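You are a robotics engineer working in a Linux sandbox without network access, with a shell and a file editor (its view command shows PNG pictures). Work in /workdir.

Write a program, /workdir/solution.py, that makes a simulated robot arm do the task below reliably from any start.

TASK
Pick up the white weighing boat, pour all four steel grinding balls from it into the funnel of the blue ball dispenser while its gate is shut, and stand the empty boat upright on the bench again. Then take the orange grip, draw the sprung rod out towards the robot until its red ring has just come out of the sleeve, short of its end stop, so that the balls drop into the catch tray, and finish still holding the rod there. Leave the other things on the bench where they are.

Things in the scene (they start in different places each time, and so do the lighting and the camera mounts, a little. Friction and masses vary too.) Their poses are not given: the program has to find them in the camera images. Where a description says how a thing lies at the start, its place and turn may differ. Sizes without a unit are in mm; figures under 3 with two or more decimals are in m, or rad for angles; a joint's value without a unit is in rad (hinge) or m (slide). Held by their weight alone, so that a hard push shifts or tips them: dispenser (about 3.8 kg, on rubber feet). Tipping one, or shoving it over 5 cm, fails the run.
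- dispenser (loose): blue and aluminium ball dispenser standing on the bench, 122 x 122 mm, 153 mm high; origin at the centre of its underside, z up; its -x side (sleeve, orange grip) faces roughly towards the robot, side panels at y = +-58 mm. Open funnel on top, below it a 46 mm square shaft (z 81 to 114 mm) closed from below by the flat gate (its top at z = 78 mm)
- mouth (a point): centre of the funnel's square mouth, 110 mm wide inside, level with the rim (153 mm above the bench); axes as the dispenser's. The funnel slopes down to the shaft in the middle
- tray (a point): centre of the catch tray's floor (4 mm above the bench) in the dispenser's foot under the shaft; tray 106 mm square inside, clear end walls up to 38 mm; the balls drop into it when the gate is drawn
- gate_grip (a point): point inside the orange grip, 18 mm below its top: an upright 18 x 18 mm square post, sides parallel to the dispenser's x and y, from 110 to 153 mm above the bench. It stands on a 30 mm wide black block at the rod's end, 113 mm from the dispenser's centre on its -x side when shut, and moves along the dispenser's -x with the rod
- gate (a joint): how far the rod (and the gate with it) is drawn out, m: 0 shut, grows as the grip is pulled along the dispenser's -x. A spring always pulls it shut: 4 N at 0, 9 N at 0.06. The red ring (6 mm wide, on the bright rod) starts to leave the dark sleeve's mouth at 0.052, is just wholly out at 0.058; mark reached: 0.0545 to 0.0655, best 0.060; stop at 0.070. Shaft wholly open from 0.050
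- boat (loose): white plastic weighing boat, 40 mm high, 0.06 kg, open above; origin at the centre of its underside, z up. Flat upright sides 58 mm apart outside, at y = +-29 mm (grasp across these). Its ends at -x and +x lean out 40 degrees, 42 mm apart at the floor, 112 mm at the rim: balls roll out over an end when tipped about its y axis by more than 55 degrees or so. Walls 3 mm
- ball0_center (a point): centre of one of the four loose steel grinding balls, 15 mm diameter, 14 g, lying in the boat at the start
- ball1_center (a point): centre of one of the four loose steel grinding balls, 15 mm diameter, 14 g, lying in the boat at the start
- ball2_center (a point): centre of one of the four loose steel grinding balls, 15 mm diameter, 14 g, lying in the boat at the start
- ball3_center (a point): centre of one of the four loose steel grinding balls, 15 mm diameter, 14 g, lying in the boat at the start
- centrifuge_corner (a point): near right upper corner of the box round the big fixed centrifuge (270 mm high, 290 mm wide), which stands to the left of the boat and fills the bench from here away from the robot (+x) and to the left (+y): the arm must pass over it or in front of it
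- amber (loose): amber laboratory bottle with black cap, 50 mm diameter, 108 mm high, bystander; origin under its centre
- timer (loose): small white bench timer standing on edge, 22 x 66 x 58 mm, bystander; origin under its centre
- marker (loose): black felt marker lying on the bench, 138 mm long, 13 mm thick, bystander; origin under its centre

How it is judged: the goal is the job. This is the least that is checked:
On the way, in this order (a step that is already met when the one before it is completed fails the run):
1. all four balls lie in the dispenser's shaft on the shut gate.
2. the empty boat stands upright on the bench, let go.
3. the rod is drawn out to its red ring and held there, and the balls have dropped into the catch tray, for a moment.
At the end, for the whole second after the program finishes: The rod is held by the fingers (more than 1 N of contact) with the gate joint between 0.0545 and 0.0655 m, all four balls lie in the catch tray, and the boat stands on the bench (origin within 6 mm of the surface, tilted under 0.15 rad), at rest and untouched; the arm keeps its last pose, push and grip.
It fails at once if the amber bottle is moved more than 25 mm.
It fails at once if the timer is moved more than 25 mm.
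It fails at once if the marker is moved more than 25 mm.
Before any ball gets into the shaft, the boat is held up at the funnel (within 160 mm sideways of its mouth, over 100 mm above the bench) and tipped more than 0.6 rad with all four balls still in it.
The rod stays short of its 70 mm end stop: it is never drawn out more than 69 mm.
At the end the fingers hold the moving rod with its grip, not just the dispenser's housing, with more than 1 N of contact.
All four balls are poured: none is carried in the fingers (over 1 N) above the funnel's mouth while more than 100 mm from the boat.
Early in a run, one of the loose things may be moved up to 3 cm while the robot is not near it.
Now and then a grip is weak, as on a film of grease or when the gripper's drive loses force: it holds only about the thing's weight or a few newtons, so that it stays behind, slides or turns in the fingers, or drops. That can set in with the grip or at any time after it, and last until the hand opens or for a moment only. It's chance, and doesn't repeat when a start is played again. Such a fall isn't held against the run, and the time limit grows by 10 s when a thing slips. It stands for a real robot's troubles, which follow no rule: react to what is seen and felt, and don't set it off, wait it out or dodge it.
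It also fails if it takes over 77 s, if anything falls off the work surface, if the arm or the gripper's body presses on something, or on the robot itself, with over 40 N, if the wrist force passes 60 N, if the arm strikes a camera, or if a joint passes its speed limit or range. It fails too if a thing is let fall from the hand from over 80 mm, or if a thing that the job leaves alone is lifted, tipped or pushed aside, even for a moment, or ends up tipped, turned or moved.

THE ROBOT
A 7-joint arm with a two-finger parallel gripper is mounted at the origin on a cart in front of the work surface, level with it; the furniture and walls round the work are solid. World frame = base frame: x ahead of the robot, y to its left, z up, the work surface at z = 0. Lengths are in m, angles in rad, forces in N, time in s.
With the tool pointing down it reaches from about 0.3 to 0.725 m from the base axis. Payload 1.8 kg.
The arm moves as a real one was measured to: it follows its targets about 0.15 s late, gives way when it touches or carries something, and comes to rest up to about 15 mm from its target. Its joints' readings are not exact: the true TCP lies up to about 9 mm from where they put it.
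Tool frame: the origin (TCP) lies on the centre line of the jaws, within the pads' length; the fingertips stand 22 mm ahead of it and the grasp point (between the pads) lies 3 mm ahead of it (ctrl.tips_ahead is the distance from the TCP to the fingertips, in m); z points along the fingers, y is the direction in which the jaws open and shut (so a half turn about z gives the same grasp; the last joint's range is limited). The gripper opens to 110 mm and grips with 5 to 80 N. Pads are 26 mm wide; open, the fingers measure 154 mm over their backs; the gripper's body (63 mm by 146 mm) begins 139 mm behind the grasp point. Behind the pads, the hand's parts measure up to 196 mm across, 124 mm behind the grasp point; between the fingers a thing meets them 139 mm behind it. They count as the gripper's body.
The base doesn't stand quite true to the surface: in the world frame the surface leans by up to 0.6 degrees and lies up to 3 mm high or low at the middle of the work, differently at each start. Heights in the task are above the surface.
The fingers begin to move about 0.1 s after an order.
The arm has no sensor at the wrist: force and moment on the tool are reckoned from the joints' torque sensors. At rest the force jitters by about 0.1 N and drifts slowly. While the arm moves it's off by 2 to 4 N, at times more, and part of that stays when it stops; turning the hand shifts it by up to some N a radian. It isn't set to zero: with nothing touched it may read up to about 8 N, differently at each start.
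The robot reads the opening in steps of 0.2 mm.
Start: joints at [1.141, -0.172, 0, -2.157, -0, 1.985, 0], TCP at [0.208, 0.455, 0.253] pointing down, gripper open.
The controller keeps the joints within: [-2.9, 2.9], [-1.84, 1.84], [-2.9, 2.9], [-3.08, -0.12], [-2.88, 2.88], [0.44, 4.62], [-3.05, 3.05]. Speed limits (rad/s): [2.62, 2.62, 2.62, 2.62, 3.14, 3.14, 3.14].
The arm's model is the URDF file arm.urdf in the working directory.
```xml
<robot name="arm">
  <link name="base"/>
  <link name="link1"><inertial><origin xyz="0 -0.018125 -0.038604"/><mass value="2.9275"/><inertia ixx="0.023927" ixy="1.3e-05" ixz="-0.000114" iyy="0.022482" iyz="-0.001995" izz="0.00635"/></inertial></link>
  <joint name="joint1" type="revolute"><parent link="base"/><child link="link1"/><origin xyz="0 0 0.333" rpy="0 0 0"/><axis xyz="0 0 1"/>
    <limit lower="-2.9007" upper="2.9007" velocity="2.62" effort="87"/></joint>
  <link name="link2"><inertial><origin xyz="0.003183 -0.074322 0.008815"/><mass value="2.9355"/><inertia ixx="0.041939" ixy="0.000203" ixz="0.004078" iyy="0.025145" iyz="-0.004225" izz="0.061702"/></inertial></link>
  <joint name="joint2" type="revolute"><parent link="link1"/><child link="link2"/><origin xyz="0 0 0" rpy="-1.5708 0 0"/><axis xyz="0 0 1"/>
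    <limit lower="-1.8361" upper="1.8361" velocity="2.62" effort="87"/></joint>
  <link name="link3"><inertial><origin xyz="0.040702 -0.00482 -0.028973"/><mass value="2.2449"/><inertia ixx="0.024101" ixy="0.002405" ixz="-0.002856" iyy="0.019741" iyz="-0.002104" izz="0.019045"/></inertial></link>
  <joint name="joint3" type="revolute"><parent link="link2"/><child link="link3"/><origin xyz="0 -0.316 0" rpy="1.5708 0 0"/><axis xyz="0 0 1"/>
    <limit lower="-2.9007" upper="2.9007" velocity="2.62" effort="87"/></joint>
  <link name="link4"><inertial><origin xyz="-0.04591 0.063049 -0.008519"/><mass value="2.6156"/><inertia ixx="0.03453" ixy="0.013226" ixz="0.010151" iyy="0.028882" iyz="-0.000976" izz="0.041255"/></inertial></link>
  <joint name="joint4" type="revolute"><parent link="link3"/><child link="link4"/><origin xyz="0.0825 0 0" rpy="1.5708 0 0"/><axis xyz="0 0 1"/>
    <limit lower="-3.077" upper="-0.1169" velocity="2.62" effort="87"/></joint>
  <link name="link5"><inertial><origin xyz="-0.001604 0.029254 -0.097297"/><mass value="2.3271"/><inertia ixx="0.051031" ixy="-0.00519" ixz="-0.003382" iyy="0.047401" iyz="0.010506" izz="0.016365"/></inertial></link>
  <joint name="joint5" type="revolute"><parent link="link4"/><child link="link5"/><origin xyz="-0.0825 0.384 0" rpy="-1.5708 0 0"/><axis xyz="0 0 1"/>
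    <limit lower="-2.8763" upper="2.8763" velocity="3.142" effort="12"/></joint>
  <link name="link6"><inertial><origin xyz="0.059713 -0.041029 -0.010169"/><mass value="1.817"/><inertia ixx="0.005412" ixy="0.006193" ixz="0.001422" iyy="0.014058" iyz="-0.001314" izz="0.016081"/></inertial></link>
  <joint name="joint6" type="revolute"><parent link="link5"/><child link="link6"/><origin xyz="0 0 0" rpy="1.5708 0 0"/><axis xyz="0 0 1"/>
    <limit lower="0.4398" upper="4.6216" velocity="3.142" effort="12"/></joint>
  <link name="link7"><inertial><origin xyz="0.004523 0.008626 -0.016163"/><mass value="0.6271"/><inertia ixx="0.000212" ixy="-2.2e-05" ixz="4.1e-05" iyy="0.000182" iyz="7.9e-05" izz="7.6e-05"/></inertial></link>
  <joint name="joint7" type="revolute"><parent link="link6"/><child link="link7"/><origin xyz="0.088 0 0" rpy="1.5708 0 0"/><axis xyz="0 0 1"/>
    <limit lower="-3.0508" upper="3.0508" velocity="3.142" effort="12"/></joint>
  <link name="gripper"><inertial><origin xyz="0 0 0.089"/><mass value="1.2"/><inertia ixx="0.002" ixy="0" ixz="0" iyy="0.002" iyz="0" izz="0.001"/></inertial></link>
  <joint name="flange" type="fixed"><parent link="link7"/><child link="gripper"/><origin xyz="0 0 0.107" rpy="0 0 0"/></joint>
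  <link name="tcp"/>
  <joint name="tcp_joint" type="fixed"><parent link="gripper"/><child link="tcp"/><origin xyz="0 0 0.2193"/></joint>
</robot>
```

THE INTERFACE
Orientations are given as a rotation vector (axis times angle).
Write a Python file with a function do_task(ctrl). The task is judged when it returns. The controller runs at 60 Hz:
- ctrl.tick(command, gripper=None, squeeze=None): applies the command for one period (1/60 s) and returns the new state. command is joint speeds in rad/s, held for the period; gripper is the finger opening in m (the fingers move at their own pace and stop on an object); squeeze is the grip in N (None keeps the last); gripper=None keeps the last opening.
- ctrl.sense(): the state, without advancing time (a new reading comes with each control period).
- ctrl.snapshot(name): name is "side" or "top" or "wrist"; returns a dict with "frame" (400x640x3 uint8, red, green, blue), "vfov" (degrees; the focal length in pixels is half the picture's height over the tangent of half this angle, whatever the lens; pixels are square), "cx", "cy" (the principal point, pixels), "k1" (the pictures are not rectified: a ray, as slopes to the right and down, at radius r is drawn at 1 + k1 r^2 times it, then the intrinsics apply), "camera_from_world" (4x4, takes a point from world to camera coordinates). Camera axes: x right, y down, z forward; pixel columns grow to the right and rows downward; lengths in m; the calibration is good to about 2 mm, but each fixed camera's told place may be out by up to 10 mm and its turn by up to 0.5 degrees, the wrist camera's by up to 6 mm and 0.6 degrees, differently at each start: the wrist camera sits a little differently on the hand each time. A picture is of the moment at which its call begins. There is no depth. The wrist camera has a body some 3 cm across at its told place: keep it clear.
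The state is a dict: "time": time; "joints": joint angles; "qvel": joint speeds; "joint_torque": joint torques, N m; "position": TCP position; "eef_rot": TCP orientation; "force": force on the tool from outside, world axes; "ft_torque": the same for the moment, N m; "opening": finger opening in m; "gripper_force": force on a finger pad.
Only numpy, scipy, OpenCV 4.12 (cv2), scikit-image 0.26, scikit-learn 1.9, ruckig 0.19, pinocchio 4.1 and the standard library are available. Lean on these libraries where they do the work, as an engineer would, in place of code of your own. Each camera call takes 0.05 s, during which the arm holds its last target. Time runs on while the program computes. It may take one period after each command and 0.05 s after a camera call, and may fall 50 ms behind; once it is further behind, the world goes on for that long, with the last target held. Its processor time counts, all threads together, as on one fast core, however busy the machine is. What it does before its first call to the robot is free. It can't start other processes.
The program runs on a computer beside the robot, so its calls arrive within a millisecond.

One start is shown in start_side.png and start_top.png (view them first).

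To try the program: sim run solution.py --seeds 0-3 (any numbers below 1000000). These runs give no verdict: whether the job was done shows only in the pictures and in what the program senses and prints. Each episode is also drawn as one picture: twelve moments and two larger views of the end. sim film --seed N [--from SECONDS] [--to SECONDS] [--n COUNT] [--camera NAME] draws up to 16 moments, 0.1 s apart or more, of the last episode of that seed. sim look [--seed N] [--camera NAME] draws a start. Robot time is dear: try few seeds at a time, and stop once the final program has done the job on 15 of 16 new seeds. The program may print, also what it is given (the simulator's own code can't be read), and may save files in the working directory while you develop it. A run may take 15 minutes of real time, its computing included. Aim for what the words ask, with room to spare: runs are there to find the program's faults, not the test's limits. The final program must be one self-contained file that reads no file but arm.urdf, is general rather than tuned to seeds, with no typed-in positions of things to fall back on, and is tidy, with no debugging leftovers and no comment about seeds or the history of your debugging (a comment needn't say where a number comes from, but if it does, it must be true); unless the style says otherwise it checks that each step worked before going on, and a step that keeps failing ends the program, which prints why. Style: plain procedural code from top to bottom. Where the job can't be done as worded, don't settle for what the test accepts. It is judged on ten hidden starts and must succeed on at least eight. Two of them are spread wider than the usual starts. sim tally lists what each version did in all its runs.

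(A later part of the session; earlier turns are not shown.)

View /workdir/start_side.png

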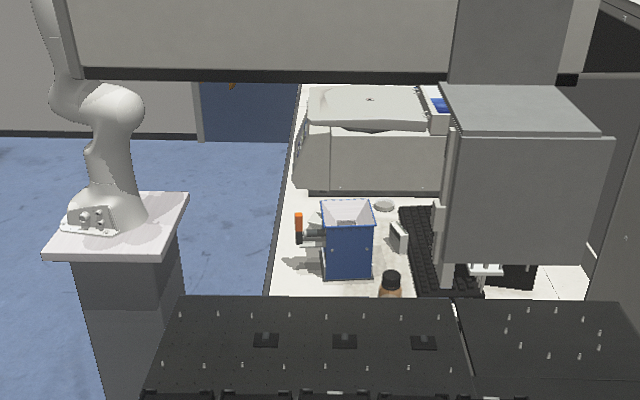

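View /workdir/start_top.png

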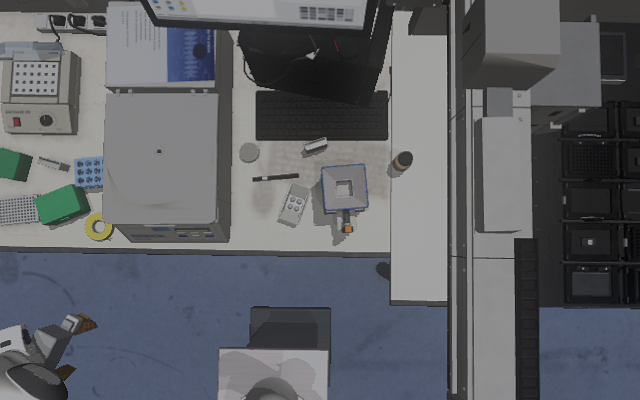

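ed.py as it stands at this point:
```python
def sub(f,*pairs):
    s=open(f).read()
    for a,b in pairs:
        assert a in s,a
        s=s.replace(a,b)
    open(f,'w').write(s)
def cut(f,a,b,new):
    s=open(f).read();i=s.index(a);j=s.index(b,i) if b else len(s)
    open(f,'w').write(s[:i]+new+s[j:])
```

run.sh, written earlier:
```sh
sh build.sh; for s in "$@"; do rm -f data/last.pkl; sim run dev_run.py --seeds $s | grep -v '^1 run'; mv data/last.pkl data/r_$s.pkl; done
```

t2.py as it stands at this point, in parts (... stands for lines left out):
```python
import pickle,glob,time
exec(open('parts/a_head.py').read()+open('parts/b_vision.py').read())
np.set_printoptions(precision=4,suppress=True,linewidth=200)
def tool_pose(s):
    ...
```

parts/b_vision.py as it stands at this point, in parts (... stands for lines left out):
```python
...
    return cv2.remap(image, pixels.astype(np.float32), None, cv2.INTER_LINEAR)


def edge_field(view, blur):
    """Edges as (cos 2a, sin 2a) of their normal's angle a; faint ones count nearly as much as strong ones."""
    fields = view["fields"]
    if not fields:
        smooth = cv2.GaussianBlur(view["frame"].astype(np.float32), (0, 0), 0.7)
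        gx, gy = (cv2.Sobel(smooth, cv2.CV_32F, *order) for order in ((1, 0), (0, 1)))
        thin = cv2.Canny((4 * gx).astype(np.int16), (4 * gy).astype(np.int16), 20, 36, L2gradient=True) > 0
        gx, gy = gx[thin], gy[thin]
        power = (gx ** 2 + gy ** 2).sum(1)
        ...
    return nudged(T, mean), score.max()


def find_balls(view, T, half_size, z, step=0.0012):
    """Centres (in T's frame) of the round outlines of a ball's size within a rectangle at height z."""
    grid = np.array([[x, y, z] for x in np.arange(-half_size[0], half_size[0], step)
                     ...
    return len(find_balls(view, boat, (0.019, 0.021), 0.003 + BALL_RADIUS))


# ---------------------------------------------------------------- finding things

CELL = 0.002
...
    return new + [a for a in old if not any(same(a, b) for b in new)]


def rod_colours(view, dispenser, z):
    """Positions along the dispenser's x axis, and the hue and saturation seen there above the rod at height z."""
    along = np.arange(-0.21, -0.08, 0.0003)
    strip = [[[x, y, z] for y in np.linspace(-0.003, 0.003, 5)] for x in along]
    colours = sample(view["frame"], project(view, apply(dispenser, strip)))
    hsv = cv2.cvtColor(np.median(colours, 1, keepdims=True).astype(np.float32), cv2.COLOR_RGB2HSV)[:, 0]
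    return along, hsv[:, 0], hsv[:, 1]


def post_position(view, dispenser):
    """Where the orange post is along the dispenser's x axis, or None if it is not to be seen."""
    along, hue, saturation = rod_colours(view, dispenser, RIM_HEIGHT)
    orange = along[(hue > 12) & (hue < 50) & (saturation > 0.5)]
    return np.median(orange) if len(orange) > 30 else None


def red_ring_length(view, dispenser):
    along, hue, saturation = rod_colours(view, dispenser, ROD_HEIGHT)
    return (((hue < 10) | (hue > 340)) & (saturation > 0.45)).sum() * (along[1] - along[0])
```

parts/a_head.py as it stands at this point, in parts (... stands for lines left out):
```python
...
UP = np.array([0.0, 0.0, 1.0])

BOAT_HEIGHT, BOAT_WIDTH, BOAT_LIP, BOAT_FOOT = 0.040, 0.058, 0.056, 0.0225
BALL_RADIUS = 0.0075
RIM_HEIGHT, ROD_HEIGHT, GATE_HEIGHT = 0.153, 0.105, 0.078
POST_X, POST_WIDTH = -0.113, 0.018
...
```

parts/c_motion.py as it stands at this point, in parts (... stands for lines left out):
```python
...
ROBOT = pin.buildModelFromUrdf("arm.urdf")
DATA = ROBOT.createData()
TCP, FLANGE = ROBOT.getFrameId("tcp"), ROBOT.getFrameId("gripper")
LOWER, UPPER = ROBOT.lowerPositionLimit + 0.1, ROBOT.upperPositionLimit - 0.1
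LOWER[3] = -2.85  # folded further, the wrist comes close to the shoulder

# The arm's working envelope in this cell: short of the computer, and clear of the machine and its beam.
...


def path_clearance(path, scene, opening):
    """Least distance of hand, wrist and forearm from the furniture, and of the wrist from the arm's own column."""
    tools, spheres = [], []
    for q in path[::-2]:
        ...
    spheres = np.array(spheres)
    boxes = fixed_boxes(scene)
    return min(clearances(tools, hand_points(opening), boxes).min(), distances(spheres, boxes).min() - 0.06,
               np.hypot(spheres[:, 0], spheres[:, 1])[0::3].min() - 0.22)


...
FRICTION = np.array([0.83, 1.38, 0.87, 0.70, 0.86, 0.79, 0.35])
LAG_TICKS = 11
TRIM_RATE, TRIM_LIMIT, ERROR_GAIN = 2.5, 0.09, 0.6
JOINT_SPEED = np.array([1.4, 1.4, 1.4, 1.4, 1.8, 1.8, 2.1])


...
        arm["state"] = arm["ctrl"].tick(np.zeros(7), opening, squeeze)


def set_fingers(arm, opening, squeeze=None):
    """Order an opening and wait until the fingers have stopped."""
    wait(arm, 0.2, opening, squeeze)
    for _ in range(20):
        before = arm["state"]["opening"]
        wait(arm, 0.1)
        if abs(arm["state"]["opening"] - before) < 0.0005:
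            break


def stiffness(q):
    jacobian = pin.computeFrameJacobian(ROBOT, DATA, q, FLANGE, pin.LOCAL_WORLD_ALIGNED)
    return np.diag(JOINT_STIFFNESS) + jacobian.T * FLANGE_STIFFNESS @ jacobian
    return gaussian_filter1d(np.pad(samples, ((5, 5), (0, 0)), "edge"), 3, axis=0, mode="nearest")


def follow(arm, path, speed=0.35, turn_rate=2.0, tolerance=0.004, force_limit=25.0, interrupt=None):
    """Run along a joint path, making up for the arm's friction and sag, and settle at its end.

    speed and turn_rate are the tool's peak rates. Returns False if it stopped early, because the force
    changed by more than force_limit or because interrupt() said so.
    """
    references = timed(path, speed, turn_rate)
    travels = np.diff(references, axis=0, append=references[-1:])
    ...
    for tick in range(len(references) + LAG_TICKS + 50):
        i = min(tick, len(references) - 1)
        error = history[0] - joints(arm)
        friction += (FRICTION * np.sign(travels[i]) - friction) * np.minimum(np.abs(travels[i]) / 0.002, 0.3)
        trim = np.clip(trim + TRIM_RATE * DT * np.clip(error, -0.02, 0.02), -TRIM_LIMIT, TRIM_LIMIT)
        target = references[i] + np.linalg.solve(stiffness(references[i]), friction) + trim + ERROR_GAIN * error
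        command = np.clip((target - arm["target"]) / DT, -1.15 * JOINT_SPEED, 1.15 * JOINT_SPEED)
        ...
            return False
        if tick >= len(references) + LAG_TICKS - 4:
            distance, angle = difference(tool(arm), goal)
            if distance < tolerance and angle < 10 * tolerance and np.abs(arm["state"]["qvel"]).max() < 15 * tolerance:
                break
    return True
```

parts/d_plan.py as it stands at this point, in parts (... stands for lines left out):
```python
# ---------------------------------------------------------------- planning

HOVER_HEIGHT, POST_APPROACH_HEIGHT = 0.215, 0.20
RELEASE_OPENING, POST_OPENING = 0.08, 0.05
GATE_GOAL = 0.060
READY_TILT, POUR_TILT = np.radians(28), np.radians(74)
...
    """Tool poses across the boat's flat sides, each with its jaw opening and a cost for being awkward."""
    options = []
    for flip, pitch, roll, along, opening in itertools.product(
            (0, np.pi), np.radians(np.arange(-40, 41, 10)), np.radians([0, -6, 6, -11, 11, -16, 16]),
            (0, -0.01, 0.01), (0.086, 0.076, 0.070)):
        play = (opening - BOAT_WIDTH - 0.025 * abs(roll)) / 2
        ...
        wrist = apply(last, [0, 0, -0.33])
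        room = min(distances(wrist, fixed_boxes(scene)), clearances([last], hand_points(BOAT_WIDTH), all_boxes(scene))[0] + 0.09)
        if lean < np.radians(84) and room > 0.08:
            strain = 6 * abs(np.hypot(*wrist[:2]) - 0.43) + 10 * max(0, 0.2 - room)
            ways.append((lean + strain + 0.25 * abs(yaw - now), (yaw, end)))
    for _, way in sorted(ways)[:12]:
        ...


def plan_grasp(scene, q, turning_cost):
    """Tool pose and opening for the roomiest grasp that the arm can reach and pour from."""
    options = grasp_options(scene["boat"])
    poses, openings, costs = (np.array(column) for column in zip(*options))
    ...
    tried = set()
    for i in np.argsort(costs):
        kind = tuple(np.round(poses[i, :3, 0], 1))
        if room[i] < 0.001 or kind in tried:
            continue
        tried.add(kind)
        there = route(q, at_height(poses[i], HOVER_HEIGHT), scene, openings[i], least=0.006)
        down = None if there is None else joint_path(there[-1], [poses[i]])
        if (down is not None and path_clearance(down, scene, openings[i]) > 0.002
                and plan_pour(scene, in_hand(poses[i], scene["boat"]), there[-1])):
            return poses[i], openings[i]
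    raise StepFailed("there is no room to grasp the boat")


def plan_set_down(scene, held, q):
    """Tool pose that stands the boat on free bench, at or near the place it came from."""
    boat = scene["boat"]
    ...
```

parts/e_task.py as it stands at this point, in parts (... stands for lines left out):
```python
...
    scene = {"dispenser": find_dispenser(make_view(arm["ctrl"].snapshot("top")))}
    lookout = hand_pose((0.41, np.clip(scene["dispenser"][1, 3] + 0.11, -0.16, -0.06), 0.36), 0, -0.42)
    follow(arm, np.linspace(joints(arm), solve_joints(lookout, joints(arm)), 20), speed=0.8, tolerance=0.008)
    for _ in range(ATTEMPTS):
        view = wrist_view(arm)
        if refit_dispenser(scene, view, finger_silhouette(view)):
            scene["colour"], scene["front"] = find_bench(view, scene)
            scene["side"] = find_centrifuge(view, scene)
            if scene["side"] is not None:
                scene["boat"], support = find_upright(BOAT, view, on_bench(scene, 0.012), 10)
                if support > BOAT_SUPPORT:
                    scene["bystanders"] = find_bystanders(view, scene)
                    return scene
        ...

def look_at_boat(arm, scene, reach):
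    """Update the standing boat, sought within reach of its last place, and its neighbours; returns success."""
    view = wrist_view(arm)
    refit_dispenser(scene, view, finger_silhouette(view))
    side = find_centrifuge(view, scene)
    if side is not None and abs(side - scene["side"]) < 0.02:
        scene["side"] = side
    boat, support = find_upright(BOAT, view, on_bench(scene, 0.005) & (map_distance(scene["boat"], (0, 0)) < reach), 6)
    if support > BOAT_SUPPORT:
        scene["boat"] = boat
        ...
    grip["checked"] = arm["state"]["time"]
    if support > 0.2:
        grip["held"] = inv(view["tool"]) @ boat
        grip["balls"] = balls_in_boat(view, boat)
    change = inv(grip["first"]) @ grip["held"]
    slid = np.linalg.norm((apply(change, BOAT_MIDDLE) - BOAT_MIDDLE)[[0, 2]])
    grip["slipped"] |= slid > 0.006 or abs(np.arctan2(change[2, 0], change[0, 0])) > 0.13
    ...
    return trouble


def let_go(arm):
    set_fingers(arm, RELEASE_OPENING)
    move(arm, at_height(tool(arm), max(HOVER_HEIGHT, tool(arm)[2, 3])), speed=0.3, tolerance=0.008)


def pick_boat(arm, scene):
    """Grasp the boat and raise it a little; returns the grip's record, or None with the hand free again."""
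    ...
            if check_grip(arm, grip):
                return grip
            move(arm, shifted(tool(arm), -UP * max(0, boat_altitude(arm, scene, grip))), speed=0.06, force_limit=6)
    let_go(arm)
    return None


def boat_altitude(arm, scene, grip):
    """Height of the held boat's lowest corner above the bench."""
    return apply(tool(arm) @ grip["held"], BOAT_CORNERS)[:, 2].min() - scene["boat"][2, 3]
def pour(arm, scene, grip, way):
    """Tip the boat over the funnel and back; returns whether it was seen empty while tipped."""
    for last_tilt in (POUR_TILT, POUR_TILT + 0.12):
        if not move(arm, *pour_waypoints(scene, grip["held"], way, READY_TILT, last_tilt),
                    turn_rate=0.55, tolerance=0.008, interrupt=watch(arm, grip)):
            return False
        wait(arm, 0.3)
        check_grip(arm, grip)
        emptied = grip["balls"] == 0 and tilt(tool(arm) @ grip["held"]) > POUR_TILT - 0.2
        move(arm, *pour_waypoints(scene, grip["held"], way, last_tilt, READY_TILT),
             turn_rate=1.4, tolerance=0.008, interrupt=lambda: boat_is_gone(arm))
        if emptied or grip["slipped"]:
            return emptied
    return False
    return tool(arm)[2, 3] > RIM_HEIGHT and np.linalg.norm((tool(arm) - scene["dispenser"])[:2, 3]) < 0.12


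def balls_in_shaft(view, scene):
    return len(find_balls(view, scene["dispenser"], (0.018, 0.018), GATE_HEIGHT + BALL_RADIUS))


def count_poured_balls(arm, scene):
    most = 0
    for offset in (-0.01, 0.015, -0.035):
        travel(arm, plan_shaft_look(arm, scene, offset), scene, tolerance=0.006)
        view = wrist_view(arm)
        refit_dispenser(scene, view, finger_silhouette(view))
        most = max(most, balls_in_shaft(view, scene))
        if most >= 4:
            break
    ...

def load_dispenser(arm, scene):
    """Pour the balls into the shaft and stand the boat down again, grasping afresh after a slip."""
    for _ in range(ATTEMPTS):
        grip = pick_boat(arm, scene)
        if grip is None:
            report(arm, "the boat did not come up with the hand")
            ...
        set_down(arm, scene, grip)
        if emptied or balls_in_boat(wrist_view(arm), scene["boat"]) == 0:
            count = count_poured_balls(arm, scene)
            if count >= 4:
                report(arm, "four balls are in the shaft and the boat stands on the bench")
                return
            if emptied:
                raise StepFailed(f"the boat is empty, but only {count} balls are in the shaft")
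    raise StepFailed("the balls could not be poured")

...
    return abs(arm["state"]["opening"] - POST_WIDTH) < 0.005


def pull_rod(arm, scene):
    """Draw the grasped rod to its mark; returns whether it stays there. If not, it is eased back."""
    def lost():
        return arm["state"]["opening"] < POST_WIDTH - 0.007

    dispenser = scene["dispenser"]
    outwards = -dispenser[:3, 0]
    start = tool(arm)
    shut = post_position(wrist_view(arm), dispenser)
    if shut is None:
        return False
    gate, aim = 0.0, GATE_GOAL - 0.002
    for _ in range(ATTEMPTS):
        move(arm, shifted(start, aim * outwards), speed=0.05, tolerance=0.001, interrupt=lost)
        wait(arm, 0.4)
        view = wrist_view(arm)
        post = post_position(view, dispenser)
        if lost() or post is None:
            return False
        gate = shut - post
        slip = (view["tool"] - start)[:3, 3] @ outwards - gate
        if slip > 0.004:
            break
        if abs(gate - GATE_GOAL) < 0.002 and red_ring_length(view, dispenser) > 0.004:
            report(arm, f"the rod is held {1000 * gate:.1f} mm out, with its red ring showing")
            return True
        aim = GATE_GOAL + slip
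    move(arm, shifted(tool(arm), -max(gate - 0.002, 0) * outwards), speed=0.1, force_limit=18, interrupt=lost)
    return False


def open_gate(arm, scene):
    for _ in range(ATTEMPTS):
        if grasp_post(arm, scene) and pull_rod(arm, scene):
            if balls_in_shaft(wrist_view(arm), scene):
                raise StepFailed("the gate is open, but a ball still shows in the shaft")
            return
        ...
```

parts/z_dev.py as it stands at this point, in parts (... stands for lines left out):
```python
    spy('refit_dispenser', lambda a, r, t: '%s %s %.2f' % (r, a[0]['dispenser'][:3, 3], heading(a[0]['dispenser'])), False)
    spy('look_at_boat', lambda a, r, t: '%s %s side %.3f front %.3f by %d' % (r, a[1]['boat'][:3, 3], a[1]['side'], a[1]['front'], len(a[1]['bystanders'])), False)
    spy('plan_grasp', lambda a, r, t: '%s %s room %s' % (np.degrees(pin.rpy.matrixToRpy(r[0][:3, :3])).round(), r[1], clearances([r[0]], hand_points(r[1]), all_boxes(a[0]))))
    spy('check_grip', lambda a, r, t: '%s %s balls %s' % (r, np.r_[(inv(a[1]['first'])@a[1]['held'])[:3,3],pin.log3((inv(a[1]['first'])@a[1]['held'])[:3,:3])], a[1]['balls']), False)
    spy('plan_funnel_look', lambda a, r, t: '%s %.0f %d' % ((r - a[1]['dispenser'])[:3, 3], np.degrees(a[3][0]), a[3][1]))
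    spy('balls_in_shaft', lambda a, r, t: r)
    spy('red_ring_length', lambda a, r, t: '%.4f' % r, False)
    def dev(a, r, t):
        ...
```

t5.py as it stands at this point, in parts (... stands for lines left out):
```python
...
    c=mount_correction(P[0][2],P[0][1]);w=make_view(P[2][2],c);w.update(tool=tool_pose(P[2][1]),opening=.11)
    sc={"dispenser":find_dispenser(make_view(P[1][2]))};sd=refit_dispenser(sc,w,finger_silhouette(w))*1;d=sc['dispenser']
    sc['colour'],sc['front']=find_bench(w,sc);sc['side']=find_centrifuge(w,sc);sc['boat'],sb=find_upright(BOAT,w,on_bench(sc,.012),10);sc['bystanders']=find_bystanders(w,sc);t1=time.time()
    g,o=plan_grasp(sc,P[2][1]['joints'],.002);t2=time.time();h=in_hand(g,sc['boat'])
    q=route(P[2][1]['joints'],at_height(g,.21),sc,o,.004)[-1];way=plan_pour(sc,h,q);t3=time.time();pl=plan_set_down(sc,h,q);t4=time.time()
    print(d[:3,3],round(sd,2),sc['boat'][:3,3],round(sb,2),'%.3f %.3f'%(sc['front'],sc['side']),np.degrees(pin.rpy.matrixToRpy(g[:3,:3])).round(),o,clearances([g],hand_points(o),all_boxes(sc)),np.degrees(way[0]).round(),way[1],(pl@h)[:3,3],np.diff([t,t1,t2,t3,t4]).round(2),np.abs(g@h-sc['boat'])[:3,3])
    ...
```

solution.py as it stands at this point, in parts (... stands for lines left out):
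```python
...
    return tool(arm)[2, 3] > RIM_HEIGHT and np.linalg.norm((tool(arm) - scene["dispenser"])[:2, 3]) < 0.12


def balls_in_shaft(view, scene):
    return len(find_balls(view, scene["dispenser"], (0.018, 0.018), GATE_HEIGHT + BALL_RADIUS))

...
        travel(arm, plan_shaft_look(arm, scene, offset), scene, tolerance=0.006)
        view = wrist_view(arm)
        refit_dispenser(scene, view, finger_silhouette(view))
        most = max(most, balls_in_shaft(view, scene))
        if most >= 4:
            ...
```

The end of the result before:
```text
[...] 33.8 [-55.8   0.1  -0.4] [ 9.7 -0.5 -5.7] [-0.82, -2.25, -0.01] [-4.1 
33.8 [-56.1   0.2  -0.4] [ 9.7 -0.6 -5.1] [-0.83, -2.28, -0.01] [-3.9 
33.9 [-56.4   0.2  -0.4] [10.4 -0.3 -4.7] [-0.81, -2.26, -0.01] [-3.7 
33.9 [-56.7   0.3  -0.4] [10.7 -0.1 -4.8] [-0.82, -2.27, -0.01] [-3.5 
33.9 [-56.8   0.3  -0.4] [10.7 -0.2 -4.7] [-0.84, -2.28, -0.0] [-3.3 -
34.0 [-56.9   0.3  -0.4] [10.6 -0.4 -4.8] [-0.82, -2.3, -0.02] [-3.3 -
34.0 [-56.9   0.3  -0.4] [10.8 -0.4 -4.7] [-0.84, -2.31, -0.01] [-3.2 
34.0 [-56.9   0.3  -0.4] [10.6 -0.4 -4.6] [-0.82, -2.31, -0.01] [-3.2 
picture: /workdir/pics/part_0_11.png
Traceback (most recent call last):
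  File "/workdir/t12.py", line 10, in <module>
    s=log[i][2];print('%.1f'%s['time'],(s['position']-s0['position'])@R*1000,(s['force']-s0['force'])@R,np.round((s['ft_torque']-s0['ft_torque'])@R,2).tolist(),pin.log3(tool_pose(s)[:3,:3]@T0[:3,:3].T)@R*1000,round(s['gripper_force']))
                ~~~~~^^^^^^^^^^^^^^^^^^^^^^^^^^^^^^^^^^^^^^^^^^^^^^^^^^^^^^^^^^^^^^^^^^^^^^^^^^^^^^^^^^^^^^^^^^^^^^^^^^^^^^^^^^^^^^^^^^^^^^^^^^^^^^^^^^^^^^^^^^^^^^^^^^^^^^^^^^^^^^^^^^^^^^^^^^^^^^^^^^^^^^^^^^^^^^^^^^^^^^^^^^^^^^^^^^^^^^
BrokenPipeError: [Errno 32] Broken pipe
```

```bash
cd /workdir; cat > t13.py <<'E'
import pickle,sys,re,glob
from solution import *
np.set_printoptions(precision=2,suppress=True,linewidth=200)
def fb(view,T,half_size,z,mode,step=.001):
    grid = np.array([[x, y, z] for x in np.arange(-half_size[0], half_size[0], step) for y in np.arange(-half_size[1], half_size[1], step)])
    angles = np.linspace(0, 2 * np.pi, 28, endpoint=False)
    circle = np.c_[np.cos(angles), np.sin(angles), 0 * angles]
    centres = apply(view["from_world"], apply(T, grid))
    sight = centres.mean(0) / np.linalg.norm(centres.mean(0))
    circle = Rotation.align_vectors([sight], [UP])[0].apply(circle)
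    px=lambda r:project(view, apply(inv(view["from_world"]), centres[:, None] + r * circle))
    pixels=px(BALL_RADIUS);t=np.roll(pixels[0], 1, 0) - np.roll(pixels[0], -1, 0);t/=np.linalg.norm(t,axis=1,keepdims=True)
    if mode==0: score=edge_support(view,.9,pixels,t).mean(1)
    else:
        sm=cv2.GaussianBlur(view['frame'].astype(np.float32),(0,0),mode[0]);gx,gy=(cv2.Sobel(sm,cv2.CV_32F,*o)/8 for o in((1,0),(0,1)))
        pixels=px(BALL_RADIUS*mode[2]);a,b=sample(gx,pixels),sample(gy,pixels)
        tan=np.linalg.norm(a*t[:,:1]+b*t[:,1:],axis=-1);rad=np.linalg.norm(a*t[:,1:]-b*t[:,:1],axis=-1)
        score=(np.maximum(rad-mode[3]*tan,0)/(np.hypot(rad,tan)+mode[1])).mean(1)
    r=[]
    for k in range(5):
        r.append(score.max());score[np.linalg.norm(grid-grid[np.argmax(score)],axis=1)<1.7*BALL_RADIUS]=0
    return r
C=[]
for f in sorted(glob.glob('data/r_*.txt')):
    P=pickle.load(open(f[:-3]+'pkl','rb'))[1];c=mount_correction(P[0][2],P[0][1]);L=open(f).read().split('\n')
    for a,b in zip(L,L[1:]):
        if 'balls_in_shaft' in b and 'refit' in a:
            i=int(re.search(r'\[(\d+)\]',b)[1]);x=[float(v) for v in re.findall(r'-?\d+\.\d*(?:e-?\d+)?',a)][1:]
            v=make_view(P[i][2],c);d=fit(DISPENSER,pose(x[:3],x[3]),v,(.001,.001,.001,0,0,.01))[0];C.append((f,i,v,d))
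for mode in (0,(.5,3,.95,1),(.5,3,.95,2),(.5,1.5,.95,2),(.5,3,.9,2),(.5,3,1,2),(.7,2,.95,2),(.5,6,.95,2),(.7,2,.95,3)):
    R=np.array([fb(v,d,(.018,.018),GATE_HEIGHT+BALL_RADIUS,mode) for f,i,v,d in C]);E=np.array([fb(v,d,(.018,.018),.05,mode)[4] for f,i,v,d in C])
    print(mode,R[:,3],R[:,4].max().round(2))
E
python t13.py
```

```text
0 [0.41 0.3  0.29 0.36 0.26 0.32 0.3  0.4 ] 0.21
(0.5, 3, 0.95, 1) [0.59 0.51 0.53 0.6  0.51 0.5  0.58 0.66] 0.45
(0.5, 3, 0.95, 2) [0.47 0.38 0.41 0.48 0.39 0.4  0.46 0.53] 0.29
(0.5, 1.5, 0.95, 2) [0.51 0.42 0.44 0.51 0.42 0.45 0.49 0.56] 0.31
(0.5, 3, 0.9, 2) [0.4  0.37 0.41 0.46 0.43 0.39 0.44 0.55] 0.33
(0.5, 3, 1, 2) [0.51 0.37 0.38 0.46 0.37 0.41 0.42 0.46] 0.27
(0.7, 2, 0.95, 2) [0.46 0.41 0.42 0.49 0.38 0.4  0.43 0.53] 0.31
(0.5, 6, 0.95, 2) [0.41 0.32 0.35 0.43 0.34 0.34 0.41 0.48] 0.26
(0.7, 2, 0.95, 3) [0.38 0.31 0.34 0.38 0.33 0.34 0.34 0.43] 0.26
```

```bash
cd /workdir; python - <<'E'
from ed import *
f='parts/b_vision.py'
cut(f,"def find_balls","# ---------------------------------------------------------------- finding",'''def ball_scores(view, T, half_size, z, step=0.0012):
    """Strength, best first, of the round outlines of a ball's size within a rectangle of T at height z."""
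    grid = np.array([[x, y, z] for x in np.arange(-half_size[0], half_size[0], step)
                     for y in np.arange(-half_size[1], half_size[1], step)])
    centres = apply(T, grid)
    angles = np.linspace(0, 2 * np.pi, 28, endpoint=False)
    facing = Rotation.align_vectors([centres.mean(0) - eye(view)], [UP])[0]
    circle = facing.apply(np.c_[np.cos(angles), np.sin(angles), 0 * angles])
    pixels = project(view, centres[:, None] + 0.96 * BALL_RADIUS * circle)
    tangents = np.roll(pixels[0], 1, 0) - np.roll(pixels[0], -1, 0)
    tx, ty = (tangents / np.linalg.norm(tangents, axis=1, keepdims=True)).T[..., None]
    gx, gy = (sample(gradient, pixels) / 8 for gradient in gradients(view["frame"], 0.5))
    radial, around = (np.linalg.norm(part, axis=-1) for part in (gx * ty - gy * tx, gx * tx + gy * ty))
    score = (np.maximum(radial - 2 * around, 0) / (np.hypot(radial, around) + 3)).mean(1)
    peaks = []
    for _ in range(BALL_COUNT):
        peaks.append(score.max())
        score[np.linalg.norm(grid - grid[np.argmax(score)], axis=1) < 1.7 * BALL_RADIUS] = 0
    return np.array(peaks)


def balls_in_boat(view, boat):
    return (ball_scores(view, boat, (0.02, 0.02), 0.003 + BALL_RADIUS) > 0.4).sum()


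def balls_in_shaft(view, dispenser, least_score):
    return (ball_scores(view, dispenser, (0.018, 0.018), GATE_HEIGHT + BALL_RADIUS) > least_score).sum()


''')
sub(f,('''        smooth = cv2.GaussianBlur(view["frame"].astype(np.float32), (0, 0), 0.7)
        gx, gy = (cv2.Sobel(smooth, cv2.CV_32F, *order) for order in ((1, 0), (0, 1)))
''','''        gx, gy = gradients(view["frame"], 0.7)
'''),("def edge_field(",'''def gradients(frame, blur):
    smooth = cv2.GaussianBlur(frame.astype(np.float32), (0, 0), blur)
    return [cv2.Sobel(smooth, cv2.CV_32F, *order) for order in ((1, 0), (0, 1))]


def edge_field('''))
sub('parts/a_head.py',("BALL_RADIUS = 0.0075","BALL_COUNT, BALL_RADIUS = 4, 0.0075"))
cut(f,"def rod_colours",None,'''def rod_colours(view, dispenser, z):
    """Positions along the dispenser's x axis, and the hue and saturation seen there above the rod at height z."""
    along = np.arange(-0.23, -0.04, 0.0003)
    strip = [[[x, y, z] for y in np.linspace(-0.003, 0.003, 5)] for x in along]
    colours = sample(view["frame"], project(view, apply(dispenser, strip)))
    hsv = cv2.cvtColor(np.median(colours, 1, keepdims=True).astype(np.float32), cv2.COLOR_RGB2HSV)[:, 0]
    return along, hsv[:, 0], hsv[:, 1]


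def post_and_rim(view, dispenser):
    """Where the orange post and the blue front rim are along the dispenser's x axis; None if either is not seen."""
    along, hue, saturation = rod_colours(view, dispenser, RIM_HEIGHT)
    orange = along[(hue > 12) & (hue < 50) & (saturation > 0.5)]
    blue = along[(hue > 195) & (hue < 235) & (saturation > 0.5) & (along > -0.09)]
    return (np.median(orange), np.median(blue)) if len(orange) > 30 and len(blue) > 3 else None


def red_ring_length(view, dispenser):
    along, hue, saturation = rod_colours(view, dispenser, ROD_HEIGHT)
    return (((hue < 10) | (hue > 340)) & (saturation > 0.45)).sum() * (along[1] - along[0])


''')

f='parts/c_motion.py'
sub(f,('''LOWER, UPPER = ROBOT.lowerPositionLimit + 0.1, ROBOT.upperPositionLimit - 0.1
LOWER[3] = -2.85''','''LOWER, UPPER = ROBOT.lowerPositionLimit + 0.06, ROBOT.upperPositionLimit - 0.06
LOWER[3] = -2.9'''),
('''    """Least distance of hand, wrist and forearm from the furniture, and of the wrist from the arm's own column."""''','''    """Least distance of hand, wrist and forearm from the furniture and the arm's own column.

    The joints' distance from their limits counts too, a radian as 0.15 m.
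    """'''),
("[0::3].min() - 0.22)","[0::3].min() - 0.22,\n               0.15 * np.minimum(path - LOWER, UPPER - path).min())"),
("force_limit=25.0, interrupt=None):","force_limit=25.0, interrupt=None, guide=None):"),
("""because interrupt() said so.
""","""because interrupt() said so. If the tool is guided in a direction,
    errors are corrected only by a force in that direction, so that it does not fight the guide.
"""),
("""        friction += (FRICTION""","""        if guide is not None:
            lever = guide @ pin.computeFrameJacobian(ROBOT, DATA, references[i], TCP, pin.LOCAL_WORLD_ALIGNED)[:3]
            give = np.linalg.solve(stiffness(references[i]), lever)
            error = give * (lever @ error) / (lever @ give)
        friction += (FRICTION"""),
("TRIM_RATE * DT * np.clip(error, -0.02, 0.02), -TRIM","TRIM_RATE * DT * error / max(1, np.abs(error).max() / 0.02), -TRIM"),
("""            if distance < tolerance and angle < 10 * tolerance and""","""            if guide is not None:
                distance, angle = abs((tool(arm) - goal)[:3, 3] @ guide), 0
            if distance < tolerance and angle < 10 * tolerance and"""))
sub(f,("TRIM_RATE * DT * error / max(1, np.abs(error).max() / 0.02), -TRIM","TRIM_RATE * DT * np.clip(error, -0.02, 0.02), -TRIM"))
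cut(f,"def set_fingers","def stiffness",'''def set_fingers(arm, opening, squeeze=None):
    """Move the fingers gently to an opening, or on to a thing, and wait until they have stopped."""
    start = arm["state"]["opening"]
    for ordered in np.linspace(start, opening, 2 + int(abs(opening - start) / (FINGER_SPEED * DT))):
        wait(arm, DT, ordered, squeeze)
        if opening < start and arm["state"]["gripper_force"] > 5:
            break
    wait(arm, 0.2, opening, squeeze)


''')
sub(f,("JOINT_SPEED = ","FINGER_SPEED = 0.07\nJOINT_SPEED = "))

f='parts/d_plan.py'
sub(f,("np.radians([0, -6, 6, -11, 11, -16, 16])","np.radians([0, -5, 5, -10, 10])"),
('''    """Tool pose and opening for the roomiest grasp that the arm can reach and pour from."""''','''    """Tool pose, opening and clearance of the roomiest grasp that the arm can reach and pour from."""'''),
("if room[i] < 0.001 or kind in tried:","if kind in tried:"),
("""path_clearance(down, scene, openings[i]) > 0.002
""","""path_clearance(down, scene, openings[i]) > min(0.004, room[i] - 0.002)
"""),
("return poses[i], openings[i]","return poses[i], openings[i], room[i]"),("there is no room to grasp the boat","no grasp of the boat is within reach"),
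("strain = 6 * abs(np.hypot(*wrist[:2]) - 0.43) + 10 * max(0, 0.2 - room)",
"""ready = apply(pour_pose(scene, held, (yaw, end), READY_TILT), [0, 0, -0.33])
            strain = 6 * abs(np.hypot(*wrist[:2]) - 0.43) + 10 * max(0, 0.2 - room, np.hypot(*ready[:2]) - 0.62)"""),
("def plan_set_down",'''def plan_drag(scene, q):
    """For a boat that stands too close to something: a pinch on one of its side walls, and a shift to a roomier place."""
    boat, boxes = scene["boat"], all_boxes(scene)
    shifts = [np.array([r * np.cos(a), r * np.sin(a), 0]) for r in (0.02, 0.035, 0.05) for a in np.arange(16) * np.pi / 8]
    turns = list(itertools.product((0, np.pi), (0, -0.35, 0.35)))
    pinches = [boat @ hand_pose((0, side * 0.0275, 0.046 + 0.01 * abs(pitch)), flip, pitch)
               for flip, pitch in turns for side in (-1, 1)]
    grasps = [boat @ hand_pose((0, 0, 0.032), flip, pitch) for flip, pitch in turns]
    tightest = min(0.008, clearances([boat], BOAT_POINTS, boxes)[0] - 0.001)
    options = []
    for shift in shifts:
        steps = [shift * part for part in (0, 0.5, 1)]
        if (boat[0, 3] + shift[0] < scene["front"] + 0.04
                or clearances([shifted(boat, step) for step in steps], BOAT_POINTS, boxes).min() < tightest):
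            continue
        gain = min(0.02, clearances([shifted(T, shift) for T in grasps], hand_points(0.08), boxes).max())
        room = clearances([shifted(T, step) for T in pinches for step in steps], hand_points(PINCH_OPENING), boxes)
        options += [(gain + min(r, 0.015) - 0.1 * np.linalg.norm(shift) - 0.002 * difference(T, tool_at(q))[1], T, shift)
                    for T, r in zip(pinches, room.reshape(-1, 3).min(1)) if r > 0.006 and gain > 0.01]
    for _, pinch, shift in sorted(options, key=lambda option: -option[0])[:20]:
        there = route(q, at_height(pinch, HOVER_HEIGHT), scene, PINCH_OPENING, least=0.006)
        down = None if there is None else joint_path(there[-1], [pinch, shifted(pinch, shift)])
        if down is not None and path_clearance(down, scene, PINCH_OPENING) > 0.004:
            return pinch, shift
    return None


def plan_set_down'''),
("RELEASE_OPENING, POST_OPENING = 0.08, 0.05","RELEASE_OPENING, PINCH_OPENING, POST_OPENING = 0.08, 0.026, 0.05"))

f='parts/e_task.py'
cut(f,"def let_go","def boat_altitude",'''def let_go(arm, opening):
    set_fingers(arm, opening)
    move(arm, shifted(tool(arm), 0.04 * UP), speed=0.12, tolerance=0.008)
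    move(arm, at_height(tool(arm), max(HOVER_HEIGHT, tool(arm)[2, 3] + 0.001)), speed=0.3, tolerance=0.008)


def descend_on_boat(arm, scene, grasp, opening):
    """Go down to a grasp from above, correcting it by a last look; returns whether nothing was in the way."""
    wait(arm, DT, opening)
    hover = at_height(grasp, HOVER_HEIGHT - 0.015)
    distance, angle = difference(tool(arm), hover)
    if distance > 0.03 or angle > 0.05:
        travel(arm, hover, scene, tolerance=0.006)
    if not move(arm, hover, shifted(grasp, 0.05 * UP), speed=0.22, tolerance=0.003, force_limit=15):
        return False
    boat, support = fit(BOAT, scene["boat"], wrist_view(arm), (0.003, 0.003, 0.003, 0, 0, 0.02))
    if support > BOAT_SUPPORT:
        grasp = boat @ inv(scene["boat"]) @ grasp
        scene["boat"] = boat
    move(arm, shifted(grasp, 0.041 * UP), grasp, speed=0.08, tolerance=0.002, force_limit=10)
    return difference(tool(arm), grasp)[0] < 0.008


def drag_boat(arm, scene, pinch, shift):
    """Slide the boat along the bench by one of its side walls."""
    if descend_on_boat(arm, scene, pinch, PINCH_OPENING):
        set_fingers(arm, 0.0, 15.0)
        move(arm, shifted(tool(arm), shift + 0.001 * UP), speed=0.07, force_limit=10)
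        scene["boat"] = shifted(scene["boat"], shift)
    let_go(arm, PINCH_OPENING)
    set_fingers(arm, RELEASE_OPENING)


def pick_boat(arm, scene, from_close_by):
    """Grasp the boat and raise it a little; returns the grip's record, or None with the hand free again."""
    if not from_close_by:
        travel(arm, at_height(plan_grasp(scene, joints(arm), 0.002)[0], HOVER_HEIGHT), scene, tolerance=0.006)
        find_boat_again(arm, scene)
    grasp, opening, room = plan_grasp(scene, joints(arm), 0.01)
    drag = plan_drag(scene, joints(arm)) if room < 0.007 else None
    if drag is not None:
        report(arm, "dragging the boat to where there is room to grasp it")
        drag_boat(arm, scene, *drag)
        find_boat_again(arm, scene)
        grasp, opening, room = plan_grasp(scene, joints(arm), 0.01)
    if room < 0:
        raise StepFailed("there is no room to grasp the boat")
    if descend_on_boat(arm, scene, grasp, opening):
        set_fingers(arm, BOAT_WIDTH - 0.018, BOAT_SQUEEZE)
        view = wrist_view(arm)
        standing = scene["boat"] @ pose(yaw=np.pi * (scene["boat"][:3, 0] @ grasp[:3, 0] < 0))
        boat, support = best_of(fit(BOAT, start, view, (0.003, 0.002, 0.003, 0.04, 0.04, 0.01))
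                                for start in (view["tool"] @ in_hand(view["tool"], standing), standing))
        held = inv(view["tool"]) @ boat
        grip = {"held": held, "first": held, "support": support, "slipped": False, "checked": 0.0}
        if abs(arm["state"]["opening"] - BOAT_WIDTH) < 0.005 and support > 0.2:
            move(arm, shifted(tool(arm), 0.016 * UP), speed=0.08)
            if check_grip(arm, grip):
                return grip
            move(arm, shifted(tool(arm), -UP * max(0.001, boat_altitude(arm, scene, grip))), speed=0.06, force_limit=6)
    let_go(arm, opening)
    find_boat_again(arm, scene)
    return None


''')
sub(f,('''        grip["balls"] = balls_in_boat(view, boat)\n''',''),
('''        if not move(arm, *pour_waypoints(scene, grip["held"], way, READY_TILT, last_tilt),
                    turn_rate=0.55, tolerance=0.008, interrupt=watch(arm, grip)):
            return False
''','''        path = joint_path(joints(arm), pour_waypoints(scene, grip["held"], way, READY_TILT, last_tilt))
        if path is None:
            return False
        follow(arm, path, turn_rate=0.55, tolerance=0.008, interrupt=watch(arm, grip))
'''),
('''        emptied = grip["balls"] == 0 and tilt(tool(arm) @ grip["held"]) > POUR_TILT - 0.2
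        move(arm, *pour_waypoints(scene, grip["held"], way, last_tilt, READY_TILT),
             turn_rate=1.4, tolerance=0.008, interrupt=lambda: boat_is_gone(arm))
''','''        view = wrist_view(arm)
        boat = view["tool"] @ grip["held"]
        emptied = tilt(boat) > POUR_TILT - 0.2 and balls_in_boat(view, boat) == 0
        reached = max(1, np.argmin(np.linalg.norm(path - joints(arm), axis=1)))
        follow(arm, np.r_[[joints(arm)], path[:reached][::-1]], turn_rate=1.4, tolerance=0.008,
               interrupt=lambda: boat_is_gone(arm))
'''),("    let_go(arm)\n    find_boat_again(arm, scene)\n\n\ndef over","    let_go(arm, RELEASE_OPENING)\n    find_boat_again(arm, scene)\n\n\ndef over"),
("""    for _ in range(ATTEMPTS):
        grip = pick_boat(arm, scene)
""","""    boat_in_sight = False
    for _ in range(ATTEMPTS):
        grip = pick_boat(arm, scene, boat_in_sight)
        boat_in_sight = True
"""),("""            if emptied:
                raise""","""            boat_in_sight = False
            if emptied:
                raise"""),
("balls_in_shaft(view, scene))","balls_in_shaft(view, scene[\"dispenser\"], 0.32))"),("most >= 4","most == BALL_COUNT"),("count >= 4","count == BALL_COUNT"),
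("balls_in_shaft(wrist_view(arm), scene):","balls_in_shaft(wrist_view(arm), scene[\"dispenser\"], 0.5):"))
cut(f,"def balls_in_shaft","def count_poured","")
cut(f,"def pull_rod","def open_gate",'''def pull_rod(arm, scene):
    """Draw the grasped rod to its mark; returns whether it stays there. If not, it is eased back."""
    def lost():
        return arm["state"]["opening"] < POST_WIDTH - 0.007

    dispenser = scene["dispenser"]
    outwards = -dispenser[:3, 0]
    start = tool(arm)
    shut = post_and_rim(wrist_view(arm), dispenser)
    if shut is None:
        return False
    gate, pull = 0.0, GATE_GOAL
    for _ in range(ATTEMPTS):
        move(arm, shifted(tool(arm), pull * outwards), speed=0.045, tolerance=0.0012, interrupt=lost, guide=outwards)
        wait(arm, 0.4)
        view = wrist_view(arm)
        seen = post_and_rim(view, dispenser)
        if lost() or seen is None:
            return False
        post_moved, rim_moved = np.subtract(shut, seen)
        gate = post_moved - rim_moved
        if (view["tool"] - start)[:3, 3] @ outwards - post_moved > 0.004:
            break
        if abs(gate - GATE_GOAL) < 0.0018 and red_ring_length(view, dispenser) > 0.004:
            report(arm, f"the rod is held {1000 * gate:.1f} mm out, with its red ring showing")
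            return True
        pull = GATE_GOAL - gate
    move(arm, shifted(tool(arm), -max(gate - 0.004, 0.001) * outwards), speed=0.08, interrupt=lost, guide=outwards)
    return False


''')
sub('parts/z_dev.py',(" balls %s' % (r, np.r_"," ' % (r, np.r_"),(", a[1]['balls'])",")"),("    spy('balls_in_shaft', lambda a, r, t: r)","    spy('ball_scores', lambda a, r, t: '%s %s' % ('shaft' if a[3] > .05 else 'boat', r.round(2)))\n    spy('post_and_rim', lambda a, r, t: np.array(r))"))
sub('t5.py',("g,o=plan_grasp","g,o,_=plan_grasp"))
E
sh run.sh 11 19 38 13
```

```text
seed 11: ran (73.72 s, 3.68 s of it while the program computed)
  peaks (forces smoothed over 0.04 s; joint_speed as a share of its limit): {'wrist_N': 9.47, 'joint_speed': 0.67}
  printed:
      2.3   [2] plan_grasp [180. -10.  13.] 0.07 room [0.0045]
      5.0   [3] plan_grasp [180. -10.  14.] 0.07 room [-0.0023]
      5.0 s  dragging the boat to where there is room to grasp it
     14.4   [5] plan_grasp [180. -10.  15.] 0.086 room [0.0311]
     27.9   [14] ball_scores boat [0.5  0.46 0.45 0.41]
     27.9   [14] plan_grasp [180. -10.  14.] 0.086 room [0.0305]
     40.1   [23] ball_scores boat [0.5  0.47 0.46 0.38]
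     40.1   [23] plan_grasp [180.  -0.  13.] 0.086 room [0.0299]
     47.9   [28] plan_funnel_look [-0.0455  0.1455  0.2139] -75 -1
     55.0   [42] ball_scores boat [0.21 0.14 0.14 0.13]
     65.5   [46] ball_scores shaft [0.63 0.56 0.5  0.47]
     65.5 s  four balls are in the shaft and the boat stands on the bench
     68.9   [48] post_and_rim [-0.1114 -0.059 ]
     72.2   [49] post_and_rim [-0.1697 -0.059 ]
     72.2 s  the rod is held 58.3 mm out, with its red ring showing
     72.2   [50] ball_scores shaft [0.35 0.28 0.21 0.14]
seed 11 drawn, picture: /workdir/pics/film_29_11.png
seed 19: ran (47.41 s, 1.76 s of it while the program computed)
  peaks (forces smoothed over 0.04 s; joint_speed as a share of its limit): {'wrist_N': 9.52, 'joint_speed': 0.67}
  printed:
      2.1   [2] plan_grasp [170. -40. -32.] 0.076 room [0.0095]
      4.2   [3] plan_grasp [170. -40. -31.] 0.076 room [-0.0018]
      4.2 s  dragging the boat to where there is room to grasp it
     14.0   [5] plan_grasp [180. -20. -32.] 0.086 room [0.0202]
     20.8   [10] plan_funnel_look [0.0871 0.0255 0.2165] -165 1
     28.1   [24] ball_scores boat [0.15 0.14 0.14 0.12]
     39.1   [28] ball_scores shaft [0.44 0.38 0.37 0.35]
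     39.1 s  four balls are in the shaft and the boat stands on the bench
     42.6   [30] post_and_rim [-0.1118 -0.0604]
     46.0   [31] post_and_rim [-0.1705 -0.0604]
     46.0 s  the rod is held 58.6 mm out, with its red ring showing
     46.0   [32] ball_scores shaft [0.25 0.21 0.19 0.14]
seed 19 drawn, picture: /workdir/pics/film_30_19.png
seed 38: ran (35.55 s, 1.1 s of it while the program computed)
  peaks (forces smoothed over 0.04 s; joint_speed as a share of its limit): {'wrist_N': 9.31, 'joint_speed': 0.67}
  printed:
      2.1   [2] plan_grasp [180. -20. -71.] 0.086 room [0.0365]
      3.9   [3] plan_grasp [180. -20. -70.] 0.086 room [0.0341]
     10.0   [8] plan_funnel_look [0.0661 0.0178 0.2171] -165 1
     16.2   [20] ball_scores boat [0.15 0.15 0.14 0.13]
     27.6   [24] ball_scores shaft [0.52 0.52 0.51 0.48]
     27.6 s  four balls are in the shaft and the boat stands on the bench
     31.0   [26] post_and_rim [-0.1144 -0.0595]
     34.1   [27] post_and_rim [-0.1733 -0.0595]
     34.1 s  the rod is held 58.9 mm out, with its red ring showing
     34.1   [28] ball_scores shaft [0.3  0.18 0.17 0.13]
seed 38 drawn, picture: /workdir/pics/film_31_38.png
seed 13: ran (75.83 s, 3.06 s of it while the program computed)
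  peaks (forces smoothed over 0.04 s; joint_speed as a share of its limit): {'wrist_N': 10.34, 'joint_speed': 0.63}
  printed:
      3.3   [3] plan_grasp [180. -10.  -2.] 0.086 room [0.0192]
      5.9   [4] plan_grasp [180. -10.  -2.] 0.086 room [0.026]
     18.6   [13] ball_scores boat [0.48 0.43 0.4  0.39]
     18.6   [13] plan_grasp [180. -10.  -2.] 0.086 room [0.0269]
     30.5   [22] ball_scores boat [0.57 0.52 0.42 0.22]
     30.5   [22] plan_grasp [180. -10.  -1.] 0.086 room [0.029]
     42.4   [31] ball_scores boat [0.55 0.55 0.39 0.31]
     42.4   [31] plan_grasp [180. -10.  -2.] 0.086 room [0.0308]
     48.6   [36] plan_funnel_look [-0.0959  0.1581  0.2168] -60 -1
     55.8   [50] ball_scores boat [0.12 0.11 0.1  0.09]
     67.8   [54] ball_scores shaft [0.51 0.51 0.49 0.47]
     67.8 s  four balls are in the shaft and the boat stands on the bench
     71.5   [56] post_and_rim [-0.1159 -0.059 ]
     74.3   [57] post_and_rim [-0.1748 -0.059 ]
     74.3 s  the rod is held 58.9 mm out, with its red ring showing
     74.3   [58] ball_scores shaft [0.23 0.18 0.17 0.14]
seed 13 drawn, picture: /workdir/pics/film_32_13.png
```

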